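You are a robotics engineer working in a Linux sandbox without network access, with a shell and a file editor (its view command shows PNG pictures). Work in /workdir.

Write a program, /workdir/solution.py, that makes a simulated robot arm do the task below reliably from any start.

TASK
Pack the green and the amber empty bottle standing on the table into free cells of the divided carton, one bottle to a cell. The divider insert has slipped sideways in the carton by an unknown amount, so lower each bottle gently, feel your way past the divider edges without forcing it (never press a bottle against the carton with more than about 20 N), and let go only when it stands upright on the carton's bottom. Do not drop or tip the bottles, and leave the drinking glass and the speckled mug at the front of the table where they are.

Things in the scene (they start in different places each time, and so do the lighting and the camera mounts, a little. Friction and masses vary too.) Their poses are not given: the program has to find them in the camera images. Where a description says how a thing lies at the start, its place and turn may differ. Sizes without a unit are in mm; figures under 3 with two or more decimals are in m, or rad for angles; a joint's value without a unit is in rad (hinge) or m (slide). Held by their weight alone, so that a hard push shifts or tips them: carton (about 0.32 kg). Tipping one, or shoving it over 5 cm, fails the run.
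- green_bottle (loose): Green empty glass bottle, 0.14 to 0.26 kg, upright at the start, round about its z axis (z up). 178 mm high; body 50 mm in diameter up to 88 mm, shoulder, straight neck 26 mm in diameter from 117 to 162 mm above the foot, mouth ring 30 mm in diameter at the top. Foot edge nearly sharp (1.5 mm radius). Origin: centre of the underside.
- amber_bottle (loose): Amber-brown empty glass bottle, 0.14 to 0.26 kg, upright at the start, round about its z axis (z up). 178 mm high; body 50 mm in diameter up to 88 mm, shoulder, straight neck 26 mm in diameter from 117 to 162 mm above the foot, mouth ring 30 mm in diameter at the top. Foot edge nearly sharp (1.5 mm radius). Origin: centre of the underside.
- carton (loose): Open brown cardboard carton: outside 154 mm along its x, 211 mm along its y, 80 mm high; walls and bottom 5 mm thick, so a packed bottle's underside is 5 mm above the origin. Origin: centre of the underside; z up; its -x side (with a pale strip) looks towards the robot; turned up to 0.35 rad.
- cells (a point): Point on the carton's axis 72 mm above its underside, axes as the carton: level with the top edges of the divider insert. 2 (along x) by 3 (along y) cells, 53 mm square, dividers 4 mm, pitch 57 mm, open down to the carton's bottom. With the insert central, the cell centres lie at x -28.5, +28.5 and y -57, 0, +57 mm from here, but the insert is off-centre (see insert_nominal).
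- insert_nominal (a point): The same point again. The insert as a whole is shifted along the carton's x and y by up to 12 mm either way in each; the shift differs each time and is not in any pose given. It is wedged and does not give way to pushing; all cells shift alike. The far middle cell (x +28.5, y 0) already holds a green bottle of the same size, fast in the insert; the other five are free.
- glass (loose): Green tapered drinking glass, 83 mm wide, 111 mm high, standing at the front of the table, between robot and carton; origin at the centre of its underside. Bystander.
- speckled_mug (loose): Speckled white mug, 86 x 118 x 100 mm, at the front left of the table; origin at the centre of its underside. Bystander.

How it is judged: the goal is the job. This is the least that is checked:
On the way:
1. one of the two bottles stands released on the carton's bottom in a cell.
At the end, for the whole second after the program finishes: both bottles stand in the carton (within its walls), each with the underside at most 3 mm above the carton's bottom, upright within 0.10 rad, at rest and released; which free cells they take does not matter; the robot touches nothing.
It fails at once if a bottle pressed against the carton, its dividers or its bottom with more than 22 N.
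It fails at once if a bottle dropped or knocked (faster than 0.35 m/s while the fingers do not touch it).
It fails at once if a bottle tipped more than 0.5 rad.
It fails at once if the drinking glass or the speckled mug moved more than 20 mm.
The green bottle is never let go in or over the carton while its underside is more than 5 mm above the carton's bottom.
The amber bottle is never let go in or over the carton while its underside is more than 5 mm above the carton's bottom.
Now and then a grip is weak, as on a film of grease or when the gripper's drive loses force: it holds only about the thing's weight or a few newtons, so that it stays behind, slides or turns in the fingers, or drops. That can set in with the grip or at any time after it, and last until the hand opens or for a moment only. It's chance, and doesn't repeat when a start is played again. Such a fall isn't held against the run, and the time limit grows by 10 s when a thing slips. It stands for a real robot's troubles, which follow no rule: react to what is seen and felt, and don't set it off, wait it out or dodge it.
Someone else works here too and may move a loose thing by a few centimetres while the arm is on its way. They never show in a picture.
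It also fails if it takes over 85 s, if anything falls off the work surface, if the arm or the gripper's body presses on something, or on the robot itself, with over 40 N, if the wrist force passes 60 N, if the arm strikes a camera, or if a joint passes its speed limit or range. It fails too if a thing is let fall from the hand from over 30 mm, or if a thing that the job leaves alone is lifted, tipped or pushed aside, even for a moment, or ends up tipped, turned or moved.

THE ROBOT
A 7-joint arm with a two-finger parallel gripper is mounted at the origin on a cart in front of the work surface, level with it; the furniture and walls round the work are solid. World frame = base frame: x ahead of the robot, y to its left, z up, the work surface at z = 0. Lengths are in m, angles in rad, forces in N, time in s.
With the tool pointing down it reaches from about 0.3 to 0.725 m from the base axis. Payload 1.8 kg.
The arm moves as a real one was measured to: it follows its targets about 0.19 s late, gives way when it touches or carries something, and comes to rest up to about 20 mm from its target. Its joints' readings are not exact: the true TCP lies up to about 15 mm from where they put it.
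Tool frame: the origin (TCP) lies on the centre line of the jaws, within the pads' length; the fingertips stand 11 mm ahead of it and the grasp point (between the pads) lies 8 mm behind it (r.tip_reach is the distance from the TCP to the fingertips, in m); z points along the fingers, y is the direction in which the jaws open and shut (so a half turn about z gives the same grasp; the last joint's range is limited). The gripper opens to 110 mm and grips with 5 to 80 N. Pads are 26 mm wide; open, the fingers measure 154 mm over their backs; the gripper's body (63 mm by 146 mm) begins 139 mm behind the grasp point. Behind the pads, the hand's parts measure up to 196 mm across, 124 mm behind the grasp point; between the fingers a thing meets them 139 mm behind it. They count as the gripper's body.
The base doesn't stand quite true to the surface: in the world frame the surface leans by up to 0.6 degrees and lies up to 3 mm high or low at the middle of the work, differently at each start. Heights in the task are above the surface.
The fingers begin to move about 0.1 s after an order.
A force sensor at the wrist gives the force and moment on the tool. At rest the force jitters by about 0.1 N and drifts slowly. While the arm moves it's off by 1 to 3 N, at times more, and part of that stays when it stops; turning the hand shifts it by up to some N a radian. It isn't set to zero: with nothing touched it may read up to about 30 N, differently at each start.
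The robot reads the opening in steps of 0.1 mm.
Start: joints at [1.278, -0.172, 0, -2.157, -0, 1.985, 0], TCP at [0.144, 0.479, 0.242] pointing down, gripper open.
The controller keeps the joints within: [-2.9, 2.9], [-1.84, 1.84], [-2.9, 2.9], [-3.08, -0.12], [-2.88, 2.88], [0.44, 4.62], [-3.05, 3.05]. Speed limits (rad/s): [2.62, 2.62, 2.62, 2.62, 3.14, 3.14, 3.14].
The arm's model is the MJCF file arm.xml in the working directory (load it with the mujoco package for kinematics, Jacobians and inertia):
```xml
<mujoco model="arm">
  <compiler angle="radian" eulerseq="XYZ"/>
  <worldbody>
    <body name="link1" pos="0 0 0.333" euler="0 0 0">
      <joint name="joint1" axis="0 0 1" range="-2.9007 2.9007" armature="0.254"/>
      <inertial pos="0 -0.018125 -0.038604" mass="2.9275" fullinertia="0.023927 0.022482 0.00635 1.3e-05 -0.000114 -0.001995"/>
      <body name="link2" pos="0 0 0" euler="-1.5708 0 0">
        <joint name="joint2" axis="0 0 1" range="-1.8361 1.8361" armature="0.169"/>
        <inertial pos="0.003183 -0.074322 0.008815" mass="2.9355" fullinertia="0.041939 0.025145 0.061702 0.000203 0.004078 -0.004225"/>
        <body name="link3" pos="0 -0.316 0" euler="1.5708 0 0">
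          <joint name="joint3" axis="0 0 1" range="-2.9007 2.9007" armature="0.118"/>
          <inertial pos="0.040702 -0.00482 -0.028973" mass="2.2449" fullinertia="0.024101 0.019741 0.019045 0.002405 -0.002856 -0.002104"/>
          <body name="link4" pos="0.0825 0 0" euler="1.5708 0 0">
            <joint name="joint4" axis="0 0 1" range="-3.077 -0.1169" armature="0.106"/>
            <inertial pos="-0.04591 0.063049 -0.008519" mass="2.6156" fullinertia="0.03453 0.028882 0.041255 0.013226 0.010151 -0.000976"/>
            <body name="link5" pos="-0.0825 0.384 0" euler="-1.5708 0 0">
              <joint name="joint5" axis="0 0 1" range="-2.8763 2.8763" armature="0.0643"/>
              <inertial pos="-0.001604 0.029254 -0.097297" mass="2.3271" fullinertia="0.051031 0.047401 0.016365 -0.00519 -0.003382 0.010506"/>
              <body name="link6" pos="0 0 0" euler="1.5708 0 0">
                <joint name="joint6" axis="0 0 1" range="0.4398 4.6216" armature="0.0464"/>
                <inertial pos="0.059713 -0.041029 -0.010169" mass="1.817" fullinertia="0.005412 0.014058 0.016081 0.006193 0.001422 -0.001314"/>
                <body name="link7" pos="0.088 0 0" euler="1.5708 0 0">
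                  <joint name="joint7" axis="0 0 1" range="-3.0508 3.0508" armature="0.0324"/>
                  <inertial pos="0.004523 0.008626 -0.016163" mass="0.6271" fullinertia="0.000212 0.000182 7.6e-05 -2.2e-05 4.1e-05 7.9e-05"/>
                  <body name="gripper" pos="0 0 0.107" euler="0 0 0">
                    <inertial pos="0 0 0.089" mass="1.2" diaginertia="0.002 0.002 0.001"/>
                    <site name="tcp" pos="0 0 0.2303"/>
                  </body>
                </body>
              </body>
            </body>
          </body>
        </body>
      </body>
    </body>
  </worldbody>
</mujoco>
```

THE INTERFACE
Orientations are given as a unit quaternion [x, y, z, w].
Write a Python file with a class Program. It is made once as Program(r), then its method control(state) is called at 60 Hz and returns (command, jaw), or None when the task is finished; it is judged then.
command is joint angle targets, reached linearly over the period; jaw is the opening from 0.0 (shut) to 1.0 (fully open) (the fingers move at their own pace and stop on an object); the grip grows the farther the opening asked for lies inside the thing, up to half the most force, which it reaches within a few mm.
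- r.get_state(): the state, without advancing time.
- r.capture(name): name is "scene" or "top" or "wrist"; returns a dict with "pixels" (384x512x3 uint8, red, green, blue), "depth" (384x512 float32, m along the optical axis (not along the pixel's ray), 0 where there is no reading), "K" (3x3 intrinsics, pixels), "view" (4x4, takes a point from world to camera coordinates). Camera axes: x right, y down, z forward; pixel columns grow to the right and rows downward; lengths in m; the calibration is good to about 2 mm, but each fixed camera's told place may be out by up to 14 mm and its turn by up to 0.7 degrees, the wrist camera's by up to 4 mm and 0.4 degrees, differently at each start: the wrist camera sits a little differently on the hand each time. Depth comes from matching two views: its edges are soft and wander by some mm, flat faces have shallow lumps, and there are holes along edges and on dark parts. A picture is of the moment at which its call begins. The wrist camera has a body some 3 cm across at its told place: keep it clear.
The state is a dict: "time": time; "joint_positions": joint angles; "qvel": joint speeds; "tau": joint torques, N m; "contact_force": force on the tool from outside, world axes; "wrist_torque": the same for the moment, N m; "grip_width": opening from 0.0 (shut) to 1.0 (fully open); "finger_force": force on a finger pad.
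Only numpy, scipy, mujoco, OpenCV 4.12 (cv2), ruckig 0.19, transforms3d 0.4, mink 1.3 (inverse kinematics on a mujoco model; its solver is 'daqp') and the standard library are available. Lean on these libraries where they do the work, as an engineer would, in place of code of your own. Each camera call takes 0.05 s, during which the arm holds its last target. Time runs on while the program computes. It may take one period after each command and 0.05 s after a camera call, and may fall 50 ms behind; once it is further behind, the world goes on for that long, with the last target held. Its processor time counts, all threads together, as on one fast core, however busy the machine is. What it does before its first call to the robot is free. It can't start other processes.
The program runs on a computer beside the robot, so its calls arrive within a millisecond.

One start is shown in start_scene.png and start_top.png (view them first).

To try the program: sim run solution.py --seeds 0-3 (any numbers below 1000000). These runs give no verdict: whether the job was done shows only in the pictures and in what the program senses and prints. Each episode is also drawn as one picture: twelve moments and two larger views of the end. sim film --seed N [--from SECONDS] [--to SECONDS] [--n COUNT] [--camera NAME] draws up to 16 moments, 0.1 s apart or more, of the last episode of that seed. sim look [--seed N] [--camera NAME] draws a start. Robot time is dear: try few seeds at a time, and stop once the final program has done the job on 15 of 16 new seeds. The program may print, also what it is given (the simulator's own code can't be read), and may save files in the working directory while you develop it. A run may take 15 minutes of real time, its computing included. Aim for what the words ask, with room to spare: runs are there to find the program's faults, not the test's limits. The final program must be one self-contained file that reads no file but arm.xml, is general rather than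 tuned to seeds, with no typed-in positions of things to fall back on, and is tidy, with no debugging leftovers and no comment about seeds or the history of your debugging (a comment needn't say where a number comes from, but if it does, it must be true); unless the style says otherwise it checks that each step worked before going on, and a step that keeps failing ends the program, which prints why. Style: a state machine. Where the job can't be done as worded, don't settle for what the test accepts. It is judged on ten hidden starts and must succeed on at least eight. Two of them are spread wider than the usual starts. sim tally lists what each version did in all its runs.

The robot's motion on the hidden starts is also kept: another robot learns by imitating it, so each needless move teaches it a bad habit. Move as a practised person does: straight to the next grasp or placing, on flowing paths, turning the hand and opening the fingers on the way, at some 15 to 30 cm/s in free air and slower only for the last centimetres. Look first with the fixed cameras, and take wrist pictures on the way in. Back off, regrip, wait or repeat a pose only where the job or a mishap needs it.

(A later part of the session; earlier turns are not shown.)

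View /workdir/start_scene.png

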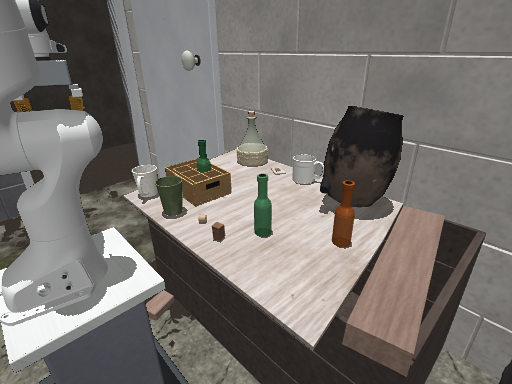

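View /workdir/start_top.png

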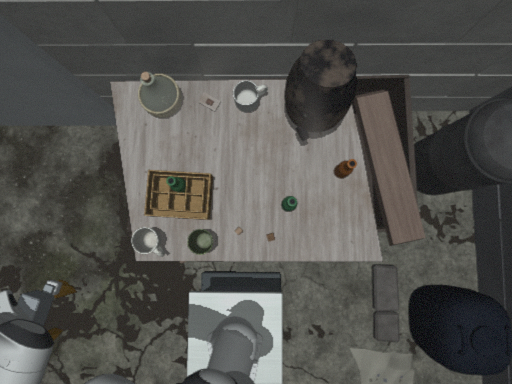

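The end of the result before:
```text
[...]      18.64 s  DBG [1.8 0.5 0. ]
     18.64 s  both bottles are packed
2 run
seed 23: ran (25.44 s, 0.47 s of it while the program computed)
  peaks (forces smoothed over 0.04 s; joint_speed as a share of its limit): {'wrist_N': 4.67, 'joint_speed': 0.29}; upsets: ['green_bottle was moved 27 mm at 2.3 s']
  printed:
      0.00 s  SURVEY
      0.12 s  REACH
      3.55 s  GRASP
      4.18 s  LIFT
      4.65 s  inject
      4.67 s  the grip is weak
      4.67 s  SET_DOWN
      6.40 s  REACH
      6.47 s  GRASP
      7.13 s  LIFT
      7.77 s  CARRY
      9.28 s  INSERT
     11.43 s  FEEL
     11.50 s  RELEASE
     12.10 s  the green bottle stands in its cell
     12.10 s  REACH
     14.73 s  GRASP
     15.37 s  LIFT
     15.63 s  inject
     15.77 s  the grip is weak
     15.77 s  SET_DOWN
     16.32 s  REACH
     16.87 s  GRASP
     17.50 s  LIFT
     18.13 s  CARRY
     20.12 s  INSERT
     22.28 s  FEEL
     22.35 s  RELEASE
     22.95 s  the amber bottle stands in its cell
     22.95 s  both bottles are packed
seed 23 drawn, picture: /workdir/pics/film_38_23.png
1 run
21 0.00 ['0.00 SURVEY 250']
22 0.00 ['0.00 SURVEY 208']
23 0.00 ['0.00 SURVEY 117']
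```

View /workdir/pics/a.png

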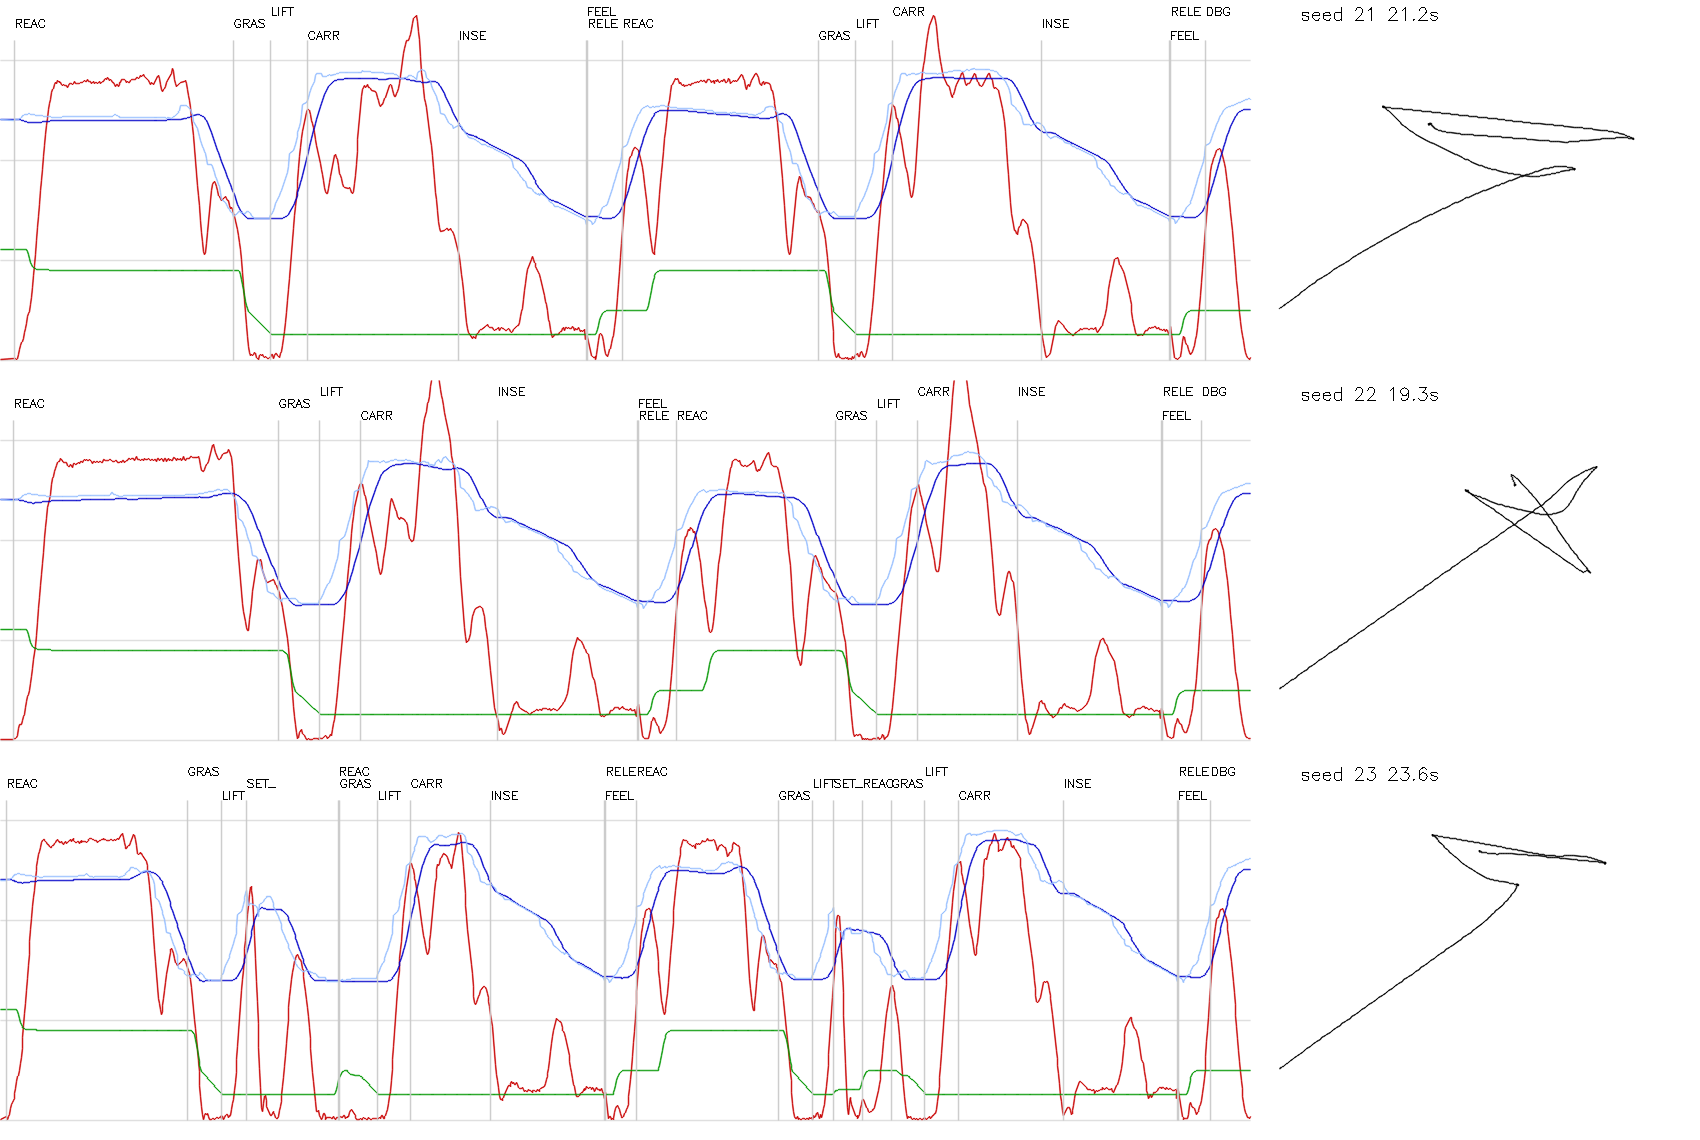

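```bash
cd /workdir; sed -i '/DBG/d' solution.py; awk 'length>120{print FILENAME": "FNR": "length}' solution.py; sed -n '1,125p;200,280p;330,362p;520,1100p' solution.py
```

```text
solution.py: 142: 123
"""Pack two standing bottles into free cells of a divided carton.

The fixed cameras give the layout; wrist pictures taken on the way steer each grasp and each placing; the wrist
force guards the way down into the cell. Program is a state machine:

    SURVEY -> REACH -> GRASP -> LIFT -> CARRY -> INSERT -> FEEL -> RELEASE -> REACH (next bottle) or DONE
    FEEL -> CARRY or INSERT       the foot met a divider edge, or binds in the cell
    LIFT -> SET_DOWN -> REACH     the grip is weak: put the bottle back and take it again
    any -> SEARCH -> REACH        the bottle is not where it should be
"""
import collections
import dataclasses
import enum
import itertools

import cv2
import mink
import mujoco
import numpy as np
import ruckig
from scipy import ndimage
from scipy.spatial import cKDTree
from scipy.spatial.transform import Rotation

cv2.setNumThreads(1)

UP = np.array([0.0, 0.0, 1.0])

# The things, in m.
BOTTLE_HEIGHT = 0.178
BODY_RADIUS = 0.025
BORE_RADIUS = 0.009
BOTTLE_WEIGHT = 2.0
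CARTON_BOTTOM = 0.005
DIVIDER_TOP = 0.072
DIVIDER_WIDTH = 0.004
PITCH = 0.057
# Cells as (x, y) in pitches from the one that is taken from the start.
TAKEN_CELL = (0, 0)
NEAR_CORNERS = [(-1, -1), (-1, 1)]
FREE_CELLS = NEAR_CORNERS + [(0, -1), (0, 1), (-1, 0)]

# The hand.
JAW_STROKE = 0.110
JAW_APPROACH = 0.090
JAW_RELEASE = 0.050
FINGER_EDGE = 0.012  # tool x at which the wrist depth shows the fingers' near edge, on average
FINGER_TIP = 0.002  # tool z at which it shows their tips, on average
WRIST_CAMERA = np.array([0.076, -0.007, -0.21])
PAD_CENTRE = -0.008  # tool z
TORQUE_ORIGIN = -0.3373  # tool z of the last link's origin
FIRM_SQUEEZE = 15.0
HAND_SPHERES = np.array(  # tool x, y, z and radius: fingers, knuckles, body, camera and wrist
    [[0, side * y, z, radius] for side in (-1, 1)
     for y, z, radius in ((0.053, 0, 0.016), (0.058, -0.05, 0.022), (0.07, -0.13, 0.035), (0.04, -0.19, 0.04))]
    + [[*WRIST_CAMERA, 0.03], [0, 0, -0.28, 0.06]])

# Heights above the table, in m: of the TCP with an empty hand, of the bottle's foot with a full one.
TCP_TRAVEL = 0.240
TCP_CLEAR = 0.205
TCP_GRASP = 0.132
FOOT_TRAVEL = 0.140
FOOT_OVER_BOTTLES = 0.210
FOOT_GATE = 0.087

TRAVEL_SPEED = 0.28
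APPROACH_SPEED = 0.16
FEEL_SPEED = 0.03
TOUCH_FORCE = 3.5
LOOK_INTERVAL = 0.15

# The arm's servo, fitted to logged torques: joint and flange springs and dampers, dry friction and delay.
JOINT_STIFFNESS = np.array([40, 30, 50, 25, 35, 25, 10.0])
JOINT_DAMPING = np.array([6.0, 6.8, 5.8, 5.9, 3.5, 2.7, 1.3])
FLANGE_STIFFNESS = np.array([400, 400, 400, 14, 14, 14.0])
FLANGE_DAMPING = np.array([36, 36, 36, 1.9, 1.9, 1.9])
JOINT_FRICTION = np.array([0.76, 0.9, 0.7, 0.68, 0.68, 0.68, 0.28])
LEAD = 0.085


def unit(vector):
    return vector / np.linalg.norm(vector)


def transform(frame, points):
    return points @ frame[:3, :3].T + frame[:3, 3]


def level_distance(a, b):
    return np.linalg.norm((a - b)[..., :2], axis=-1)


def turn_between(a, b):
    """Rotation vector of the smallest turn that takes unit vector a to unit vector b."""
    axis = np.cross(a, b)
    return axis / np.sinc(np.arctan2(np.linalg.norm(axis), a @ b) / np.pi)


def yaw_matrix(yaw):
    c, s = np.cos(yaw), np.sin(yaw)
    return np.array([[c, -s, 0], [s, c, 0], [0, 0, 1]])


def robust_fit(design, values, tolerances):
    """Least squares, refitted on the values within each tolerance in turn. Returns the fit and the inliers."""
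    inliers = np.ones(len(values), bool)
    for tolerance in tolerances:
        fit = np.linalg.lstsq(design[inliers], values[inliers], rcond=None)[0]
        inliers = np.abs(design @ fit - values) < tolerance
    return fit, inliers


# ---------------------------------------------------------------------------------------------------- seeing

@dataclasses.dataclass
class Bottle:
    colour: str
    foot: np.ndarray
    up: np.ndarray
    seen_height: float | None = None


@dataclasses.dataclass
class Insert:
    """The divider grid. Its origin is on the table, under the bottle that was packed from the start."""
        return values.reshape(points.shape[:-1] + image.shape[2:])

    def standing_bottles(self):
        """Slim things of a bottle's height within the arm's reach."""
        tall = self.height > 0.095
        points, colours = self.points[tall], self.rgb[tall].astype(float)
        near = (np.hypot(*points[:, :2].T) < 0.85) & (points[:, 2] < 0.215)
        points, colours = points[near], colours[near]
        top = points[(points[:, 2] > 0.155) & (points[:, 2] < 0.2)]
        if len(top) < 10:
            return []
        bins = ((top[:, :2] - top[:, :2].min(0)) / 0.008).astype(int)
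        counts = np.zeros(bins.max(0) + 1)
        np.add.at(counts, tuple(bins.T), 1)
        labels, count = ndimage.label(counts > max(0, 0.02 * counts.max()), np.ones((3, 3)))
        bottles = []
        for label in range(1, count + 1):
            cluster = top[labels[tuple(bins.T)] == label]
            summit = np.percentile(cluster[:, 2], 90)
            if len(cluster) < 10 or not 0.163 < summit < 0.196:
                continue
            centre = np.median(cluster[cluster[:, 2] > summit - 0.008, :2], axis=0)
            distance = np.hypot(*(points[:, :2] - centre).T)
            inside = distance < 0.027
            around = ~inside & (distance < 0.04) & (points[:, 2] > 0.15)
            too_tall = inside & (points[:, 2] > 0.203)
            slim = around.sum() + 3 * too_tall.sum() < 0.3 * (inside & (points[:, 2] > 0.125)).sum()
            if not slim or np.linalg.norm(centre) > 0.79:
                continue
            red, green, _ = colours[inside].T
            if np.mean(green > 1.12 * red) > 0.12:
                bottles.append(Bottle("green", self.to_world(np.r_[centre, 0]), self.up))
            elif np.mean(red > 1.25 * green) > 0.12:
                bottles.append(Bottle("amber", self.to_world(np.r_[centre, 0]), self.up))
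        return bottles

    def mouth(self, guess, search):
        """The centre of the dark bore of a bottle's mouth within `search` of the guess, or None."""
        angles = np.linspace(0, 2 * np.pi, 32, endpoint=False)
        spokes = np.c_[np.cos(angles), np.sin(angles), 0 * angles]
        steps = np.arange(-search, search + 1e-4, 0.0015)
        centres = guess + np.stack(np.meshgrid(steps, steps, [0]), -1).reshape(-1, 1, 3)
        centres = centres[np.abs(self.sample(self.height, centres)[:, 0] - guess[2]) < 0.02]
        if not len(centres):
            return None
        bore = self.sample(self.brightness, centres + 0.007 * spokes[::2])
        ring = self.sample(self.brightness, centres + 0.0115 * spokes[::2])
        contrast = np.nan_to_num(np.clip((ring - bore) / (ring + bore + 1), -0.3, 0.3)).mean(1)
        centre = centres[contrast.argmax(), 0]
        heights = self.sample(self.height, centre + 0.005 * spokes)
        if contrast.max() < 0.12 or np.isfinite(heights).sum() < 8:
            return None
        ray = centre - self.camera[:3, 3]
        centre = centre + ray * (np.nanmedian(heights) - centre[2]) / ray[2]
        radii = np.arange(0.006, 0.013, 0.00025)
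        for _ in range(2):
            profiles = self.sample(self.brightness, centre + spokes[:, None] * radii[:, None])
            rise = np.nan_to_num(np.diff(profiles)).clip(0) ** 3 + 1e-9
            edges = rise @ (radii[1:] + radii[:-1]) / 2 / rise.sum(1)
            fit, inliers = robust_fit(np.c_[spokes[:, :2], np.ones(32)], edges, (0.0015, 0.0008, 0.0005))
            centre = centre + [fit[0], fit[1], 0]
        return centre if inliers.sum() >= 20 and abs(fit[2] - BORE_RADIUS) < 0.0012 else None

    def bottle_at(self, rough, search=0.009):
        """A roughly known standing bottle placed exactly by its mouth, or None."""
        mouth = self.mouth(self.from_world(rough.foot) * [1, 1, 0] + BOTTLE_HEIGHT * UP, search)
        if mouth is None or abs(mouth[2] - BOTTLE_HEIGHT) > 0.009:
            return None
        return Bottle(rough.colour, self.to_world(mouth * [1, 1, 0]), self.up, mouth[2])

    def bottle_near(self, known, others):
        """A known bottle, which may have been moved, or None. `others` are the places of the other bottles."""
        def is_it(bottle):
            rivals = [level_distance(bottle.foot, other) for other in others]
            return bottle.colour == known.colour and level_distance(bottle.foot, known.foot) < min(0.1, *rivals)

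        found = self.bottle_at(known) or self.bottle_at(known, 0.045)
        if found and is_it(found):
            return found
        found = next(filter(is_it, self.standing_bottles()), None)
        return found and (self.bottle_at(found) or found)
    def foot(self, mouth, guess):
        """The foot of the bottle hanging from `mouth`, found by its outline near the guess, and the fit's quality."""
        axis = unit(mouth - guess)
        sight = self.camera[:3, 3] - guess
        front = unit(sight - axis * (sight @ axis))
        side = np.cross(axis, front)
        angles = np.linspace(-1.2, 1.2, 41)[:, None]
        outward = np.cos(angles) * front + np.sin(angles) * side
        step = 0.00025
        radii = BODY_RADIUS + np.arange(-44, 45) * step
        colours = self.sample(self.rgb.astype(np.float32), guess + 0.0015 * axis + outward[:, None] * radii[:, None])
        edge = np.linalg.norm(ndimage.gaussian_filter1d(np.nan_to_num(colours), 2, axis=1, order=1), axis=2)
        edge /= edge.max(1, keepdims=True) + 1.0
        shifts = np.stack(np.meshgrid(np.arange(-28, 29), np.arange(-28, 29)), -1).reshape(-1, 2)
        index = 44 + np.rint(shifts @ np.c_[np.cos(angles), np.sin(angles)].T).astype(int)
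        scores = edge[np.arange(len(angles)), index].mean(1)
        forward, sideways = shifts[scores.argmax()] * step
        axis = unit(mouth - guess - forward * front - sideways * side)
        foot = mouth - BOTTLE_HEIGHT * axis
        shoulder = foot + 0.085 * axis + BODY_RADIUS * outward[12:29]
        on_shoulder = np.abs(self.sample(self.height, shoulder) - shoulder[:, 2]) < 0.025
        hidden = self.sample(self.height, foot + (BODY_RADIUS + 0.003) * outward[12:29]) > foot[2] + 0.035
        return foot, scores.max() * (on_shoulder.mean() > 0.5 and hidden.mean() < 0.5)


def wrist_camera_error(shot, hand):
    """How far the wrist camera sits from its told place, in the tool frame, judged by where it sees the fingers."""
    picture = Picture(shot)
    points = transform(np.linalg.inv(hand) @ picture.table, picture.points)
    solid = cv2.erode((points[..., 2] < 0.03).astype(np.uint8), np.ones((3, 3))) > 0
    errors = []
    for side in (-1, 1):
        finger = side * points[..., 1] > 0
             for points, distance in [(np.zeros(3), 0.35), *obstacles] if len(points)]
    u = np.linspace(0, 1, 40)[:, None]
    for size in sorted(np.arange(-0.14, 0.141, 0.01), key=abs):
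        route = (start + u * (goal - start) + 4 * u * (1 - u) * size * sideways)[:, :2]
        rooms = [0.7 - np.linalg.norm(route, axis=1)] + [tree.query(route)[0] - distance for tree, distance in trees]
        if all(room.min() > min(0, room[0] - 0.004, room[-1] - 0.004) for room in rooms):
            return size * sideways
    return None


# ---------------------------------------------------------------------------------------------------- the job

class State(enum.Enum):
    SURVEY = enum.auto()
    REACH = enum.auto()
    GRASP = enum.auto()
    LIFT = enum.auto()
    CARRY = enum.auto()
    INSERT = enum.auto()
    FEEL = enum.auto()
    RELEASE = enum.auto()
    SET_DOWN = enum.auto()
    SEARCH = enum.auto()
    DONE = enum.auto()


class GiveUp(Exception):
    """A step keeps failing."""


@dataclasses.dataclass
class Grip:
    """Where the held bottle is, in the tool frame."""
    mouth: np.ndarray
    foot: np.ndarray

    @property
    def axis(self):
        return unit(self.mouth - self.foot)


class Program:
    """Each state is a generator that yields once per control period and returns the next state."""

    def __init__(self, r):
        self.robot = r
        self.arm = Arm()
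        self.path = None
        self.jaw = JAW_STROKE
        self.extra_lead = 0.0
        self.last_look = -1.0
        self.camera_error = np.zeros(3)
        self.depth_scales = [1.0]
        self.wrenches = collections.deque(maxlen=45)
        self.failures = collections.Counter()
        self.clutter = None  # everything on the table but the bottles
        self.insert = None
        self.filled = [TAKEN_CELL]
        self.waiting = []
        self.bottle = None  # the one being packed, its cell, and how it is held and carried
        self.cell = None
        self.grip = None
        self.carry_height = FOOT_TRAVEL
        self.place_turn = 0.0
        self.felt_offset = np.zeros(3)
        self.free_force = 0.0
        self.machine = self.run()

    def control(self, state):
        self.sense(state)
        self.wrenches.append(np.r_[state["contact_force"], state["wrist_torque"]])
        self.extra_lead = 0.0
        if next(self.machine, State.DONE) is State.DONE:
            return None
        self.sense(self.robot.get_state())
        return self.arm.command(self.now, self.q, self.qvel, self.path, self.extra_lead), self.jaw / JAW_STROKE

    def run(self):
        handlers = {State.SURVEY: self.survey, State.REACH: self.reach, State.GRASP: self.grasp,
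                    State.LIFT: self.lift, State.CARRY: self.carry, State.INSERT: self.lower, State.FEEL: self.feel,
                    State.RELEASE: self.release, State.SET_DOWN: self.set_down, State.SEARCH: self.search}
        state = State.SURVEY
        try:
            while state is not State.DONE:
                self.say(state.name)
                state = yield from handlers[state]()
            self.say("both bottles are packed")
        except GiveUp as reason:
            self.say(f"giving up in {state.name}: {reason}")
            self.path.stop(self.soon)
        yield from self.wait_until(self.path.end)

    # Sensing.

    def sense(self, state):
        self.now, self.q, self.qvel = state["time"], state["joint_positions"], state["qvel"]
        self.soon = self.now + LEAD
        self.hand = self.arm.hand(self.q)
        self.width = state["grip_width"] * JAW_STROKE
        self.squeeze = state["finger_force"]

    def wrench(self, samples):
        return np.mean(list(self.wrenches)[-samples:], axis=0)

    def usual_lift_force(self):
        return np.median(self.wrenches, axis=0)[2]

    @property
    def lag(self):
        return self.path.at(self.now)[:3] - self.hand[:3, 3]

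    @property
    def hand_is_empty(self):
        return self.width < 0.018

    @property
    def entry(self):
        """Where the foot is to pass the divider tops."""
        return self.insert.cell(self.cell) + DIVIDER_TOP * self.insert.up + self.felt_offset

    @property
    def foot(self):
        return transform(self.hand, self.grip.foot)

    @property
    def foot_height(self):
< truncated lines 367-512 >
...elf.filled),
                        key=lambda cell: level_distance(self.insert.cell(cell), later))
        return State.REACH

    def say(self, text):
        print(f"{self.now:6.2f} s  {text}")

    def count_failure(self, reason, limit):
        self.say(reason)
        self.failures[reason] += 1
        if self.failures[reason] >= limit:
            raise GiveUp(f"{reason}, {limit} times")

    def lost_bottle(self):
        self.count_failure("the bottle slipped from the fingers", 5)
        self.path.stop(self.soon)
        return State.SEARCH

    # The states.

    def survey(self):
        """Calibrate the wrist camera on the fingers; find the bottles and the carton with a fixed camera."""
        self.arm.begin(self.now, self.q)
        self.path = Path(np.r_[self.hand[:3, 3], 0, 0, np.arctan2(self.hand[1, 0], self.hand[0, 0])])
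        self.camera_error = wrist_camera_error(self.robot.capture("wrist"), self.hand)
        for camera in itertools.cycle(("top", "top", "scene")):
            picture = Picture(self.robot.capture(camera))
            bottles = picture.standing_bottles()
            grids = [picture.insert_around(bottle, np.arange(-0.7, 0.71, 0.02))
                     for bottle in bottles if bottle.colour == "green"]
            self.insert = max(grids, key=lambda grid: grid.score, default=None)
            if self.insert and self.insert.score > 0.02:
                self.waiting = sorted(bottles, key=lambda bottle: level_distance(bottle.foot, self.insert.origin))[1:]
                if sorted(bottle.colour for bottle in self.waiting) == ["amber", "green"]:
                    break
            self.count_failure("the carton and the two bottles are not all in view", 9)
            yield
        points = picture.to_world(picture.points[picture.height > 0.04][::3])
        points = points[(points[:, 0] > 0.27) & (np.hypot(*points[:, :2].T) < 1.0)]
        for bottle in bottles:
            points = points[level_distance(points, bottle.foot) > 0.04]
        self.clutter = cKDTree(points)
        yield
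        return self.next_bottle()

    def reach(self):
        """Travel to the bottle and come down around its neck, following it in the wrist pictures."""
        table, start = self.bottle.foot[2], self.soon
        if self.jaws_fit_around_neck:
            heading, hover = self.path.goal[5], max(self.path.goal[2] - table, TCP_GRASP)
        else:
            heading, hover = self.insert.yaw + self.roomy_turn(self.bottle.foot), TCP_TRAVEL
            start = self.rise_clear()
        goal = self.grasp_pose(heading, hover)
        arrival = self.path.move_to(start, goal, TRAVEL_SPEED, plan_route(self.path.goal[:3], goal[:3])).end
        descent, steady, misses = None, False, 0
        while not (steady and self.now > descent.end - 0.4 and level_distance(self.hand[:3, 3], goal[:3]) < 0.004):
            if self.now > start and level_distance(self.hand[:3, 3], self.bottle.foot) > 0.006:
                self.jaw = JAW_APPROACH
            bumped = descent and self.now > descent.start + 0.3 and self.wrench(3)[2] - self.usual_lift_force() > 6
            if bumped or misses >= 3 or self.now > arrival + 6:
                self.count_failure("the bottle is not where it was", 4)
                self.path.stop(self.soon)
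                self.rise_clear()
                return State.SEARCH
            if not self.look_due or level_distance(self.hand[:3, 3], self.bottle.foot) > 0.2:
                yield
                continue
            moved = yield from self.follow_bottle()
            steady = moved is not None and moved < 0.003
            misses = misses + (self.now > arrival - 0.2) if moved is None else 0
            if moved is None:
                continue
            if moved > 0.006 and descent and descent.start > self.soon:
                self.path.strokes.remove(descent)
                descent = None
            if descent and moved > 0.006 and not self.jaws_fit_around_neck:
                self.count_failure("the bottle has moved", 6)
                self.path.stop(self.soon)
                return State.REACH
            if moved > 0.006 and descent is None and hover == TCP_TRAVEL:
                heading = self.insert.yaw + self.roomy_turn(self.bottle.foot)
            goal = self.grasp_pose(heading, TCP_GRASP)
            self.steer(goal if descent else self.grasp_pose(heading, hover))
            if descent is None:
                descent = self.path.move_to(self.nearly_there(), goal, APPROACH_SPEED)
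        return State.GRASP

    def grasp(self):
        """Close on the neck, gently until the pads touch, and check that the neck is between them."""
        self.jaw = 0.044
        while not self.look_due:
            yield
        moved = yield from self.follow_bottle()
        if moved is not None and moved > 0.004:
            self.count_failure("the bottle has moved", 6)
            return State.REACH
        yield from self.wait_until(self.path.end - 0.2)
        while self.jaw > 0.008 and self.squeeze < FIRM_SQUEEZE:
            self.jaw -= 0.001
            yield
        self.jaw = 0.0
        if not 0.02 < self.width < 0.034:
            self.count_failure("the fingers did not close on the neck", 4)
            return State.SEARCH
        to_hand = np.linalg.inv(self.hand)
        self.grip = Grip(transform(to_hand, self.bottle.foot + BOTTLE_HEIGHT * self.bottle.up),
                         transform(to_hand, self.bottle.foot))
        return State.LIFT

    def lift(self):
        """Lift straight up, check that the bottle comes along, and lead into the carry."""
        self.arm.load, self.felt_offset = BOTTLE_WEIGHT, np.zeros(3)
        self.place_turn = self.roomy_turn(self.insert.cell(self.cell))
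        self.insert.origin[2] = max(self.insert.origin[2], self.bottle.foot[2])  # err on the high side until seen
        ends = self.bottle.foot, self.insert.cell(self.cell)
        tall = self.clutter.data[self.clutter.data[:, 2] > self.bottle.foot[2] + FOOT_TRAVEL][::5], 0.1
        loose = [bottle.foot for bottle in self.waiting], 0.1
        packed = [self.insert.cell(cell) for cell in self.filled], 0.072
        bow, self.carry_height = plan_route(*ends, [tall, loose, packed]), FOOT_TRAVEL
        if bow is None:
            bow, self.carry_height = plan_route(*ends, [tall]), FOOT_OVER_BOTTLES
        rise = self.path.move_by(self.soon, self.carry_height * UP, TRAVEL_SPEED)
        turn_off = rise.time_at(1 - 0.07 / self.carry_height)
        self.path.move_to(turn_off, self.place_pose(self.carry_height), TRAVEL_SPEED, bow)
        seat = self.grip.mouth[2]
        while self.soon < turn_off + 0.05:
            if self.look_due and self.now > rise.start + 0.2:
                self.measure_grip(*(yield from self.look()))
            else:
                yield
            seated = self.grip.mouth[2] < seat + 0.008 and abs(self.grip.mouth[0]) < 0.009
            if not seated or self.squeeze < FIRM_SQUEEZE:
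                self.count_failure("the grip is weak", 6)
                self.path.stop(self.soon)
                return State.SET_DOWN
        return State.CARRY

    def carry(self):
        """Bring the foot to just above its cell, measuring the bottle in the hand and the grid on the way."""
        descent, settled = None, False
        deadline = self.path.end + 6
        while not (settled and self.now > descent.end - 0.3 and level_distance(self.foot, self.entry) < 0.002):
            if self.hand_is_empty:
                return self.lost_bottle()
            if self.now > deadline:
                raise GiveUp("the bottle cannot be lined up with its cell")
            self.free_force = self.usual_lift_force()
            if descent and self.now > descent.start and self.wrench(3)[2] - self.free_force > 2 * TOUCH_FORCE:
                self.path.stop(self.soon)
                return State.FEEL
            if not self.look_due:
                yield
                continue
            picture, hand = yield from self.look()
            self.measure_grip(picture, hand)
            near = level_distance(self.hand[:3, 3], self.insert.origin) < 0.25
            moved = self.measure_insert(picture) if near else None
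            if moved is not None and moved > 0.006:
                self.felt_offset = np.zeros(3)
                if descent and descent.start > self.soon:
                    self.path.strokes.remove(descent)
                    descent = None
            change = self.steer(self.place_pose(FOOT_GATE if descent else self.carry_height))
            if descent is None and moved is not None:
                descent = self.path.move_to(self.nearly_there(), self.place_pose(FOOT_GATE), APPROACH_SPEED)
            settled = moved is not None and change < 0.002 and self.now > descent.end - 0.55
        return State.INSERT

    def lower(self):
        """Lower the bottle until it touches something: slowly past the divider edges and onto the bottom."""
        depth = self.path.goal[2] - self.place_pose(CARTON_BOTTOM - 0.012)[2]
        spurt = 0.024 if self.foot_height > DIVIDER_TOP - 0.01 else 0.0
        self.path.move_by(self.soon, (spurt - depth) * UP, FEEL_SPEED)
        while self.now < self.path.end + 0.3 and self.wrench(3)[2] - self.free_force < TOUCH_FORCE:
            if self.hand_is_empty:
                return self.lost_bottle()
            height = self.foot_height
            self.arm.trimming = height > DIVIDER_TOP
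            if spurt and height < DIVIDER_TOP - 0.005:
                self.path.move_by(self.soon, -spurt * UP, 2 * FEEL_SPEED)
                spurt = 0.0
            touch_is_near = abs(height - DIVIDER_TOP) < 0.007 or height < CARTON_BOTTOM + 0.015
            if touch_is_near or not self.look_due:
                yield
                continue
            picture, hand = yield from self.look()
            self.measure_grip(picture, hand)
            if self.measure_insert(picture) is not None:
                goal = self.place_pose(height)
                goal[2] = self.path.goal[2]
                if level_distance(goal, self.path.goal) > 0.004:
                    break
                self.steer(goal)
        self.path.stop(self.soon)
        return State.FEEL

    def feel(self):
        """Tell what the foot has touched. If it is not the bottom, ease off and shift away from the touch."""
        self.arm.trimming = False
        picture, hand = yield from self.look()
        if self.hand_is_empty:
            return self.lost_bottle()
        self.measure_grip(picture, hand)
        self.measure_insert(picture)
        height = transform(hand, self.grip.foot)[2]
        if height < CARTON_BOTTOM + 0.002:
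            return State.RELEASE
        self.count_failure("the foot is held up above the bottom", 10)
        yield from self.wait_until(self.now + 0.25)
        pressed = self.wrench(12)
        if pressed[2] - self.free_force > TOUCH_FORCE / 2:
            self.arm.trimming = True
            ease = self.path.move_by(self.soon, (0.004 - self.lag[2]) * UP, APPROACH_SPEED)
            yield from self.wait_until(ease.end + 0.2)
            free = self.wrench(12)
            self.free_force = free[2]
            force, torque = np.split(pressed - free, 2)
            to_foot = self.hand[:3, :3] @ (self.grip.foot - TORQUE_ORIGIN * UP)
            contact = np.cross(UP, torque - np.cross(to_foot, force)) / max(force[2], TOUCH_FORCE)
            self.felt_offset -= 0.002 * contact / max(np.linalg.norm(contact), BODY_RADIUS)
        if self.foot_height < DIVIDER_TOP - 0.002 or level_distance(self.foot, self.entry) < 0.003:
            self.steer(self.place_pose(self.foot_height))
            yield from self.wait_until(self.path.end - 0.15)
            return State.INSERT
        self.arm.trimming = True
        self.carry_height = max(FOOT_GATE, self.foot_height)
        rise = self.path.move_by(self.soon, (self.carry_height - self.foot_height) * UP, APPROACH_SPEED)
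        yield from self.wait_until(rise.time_at(0.6))
        return State.CARRY

    def release(self):
        """Let go, rise, and check that the bottle stands in its cell."""
        self.path.move_by(self.soon, UP * (0.001 - min(self.lag[2], 0)), APPROACH_SPEED)
        yield from self.open_fingers()
        rise = self.path.move_by(self.soon, (TCP_TRAVEL - TCP_GRASP) * UP, TRAVEL_SPEED)
        yield from self.wait_until(rise.time_at(0.1))
        picture, _ = yield from self.look()
        expected = picture.from_world(self.insert.cell(self.cell)) + (CARTON_BOTTOM + BOTTLE_HEIGHT) * UP
        mouth = picture.mouth(expected, 0.012)
        if mouth is None or abs(mouth[2] - expected[2]) > 0.003:
            self.count_failure("the bottle is not seen in its cell", 3)
            return State.SEARCH
        self.say(f"the {self.bottle.colour} bottle stands in its cell")
        self.filled.append(self.cell)
        return self.next_bottle()

    def set_down(self):
        """Stand a weakly held bottle back where it was lifted from, and let go of it."""
        free_force = self.usual_lift_force()
        for _ in range(4):
            while self.now < self.path.end + 0.05 and not self.hand_is_empty:
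                yield
                if self.lag[2] < -0.004 and self.wrench(3)[2] - free_force > 2 * TOUCH_FORCE:
                    break
            self.path.stop(self.soon)
            picture, hand = yield from self.look()
            if self.hand_is_empty:
                return State.SEARCH
            self.measure_grip(picture, hand)
            foot = transform(hand, self.grip.foot)
            if foot[2] < 0.002:
                self.bottle = Bottle(self.bottle.colour, picture.to_world(foot * [1, 1, 0]), picture.up)
                yield from self.open_fingers()
                return State.REACH
            self.path.move_by(self.soon, -(foot[2] + self.lag[2] + 0.001) * UP, APPROACH_SPEED)
        raise GiveUp("the bottle cannot be set down")

    def search(self):
        """Find the bottle again with an empty hand: it may stand on the table, or have dropped into a cell."""
        yield from self.open_fingers()
        while True:
            yield from self.wait_until(max(self.path.end, self.now + 0.2))
            picture, _ = yield from self.look()
            self.measure_insert(picture)
            found = next(filter(None, self.sightings(picture)), None)
            if found:
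                break
            self.count_failure("the bottle does not stand anywhere in view; it may have fallen over", 4)
            self.rise_clear()
        cell = min(FREE_CELLS, key=lambda cell: level_distance(self.insert.cell(cell), found.foot))
        if level_distance(self.insert.cell(cell), found.foot) > PITCH * 0.7:
            self.bottle = found
            return State.REACH
        self.say(f"the {self.bottle.colour} bottle stands in a cell")
        self.filled.append(cell)
        self.rise_clear()
        return self.next_bottle()
```

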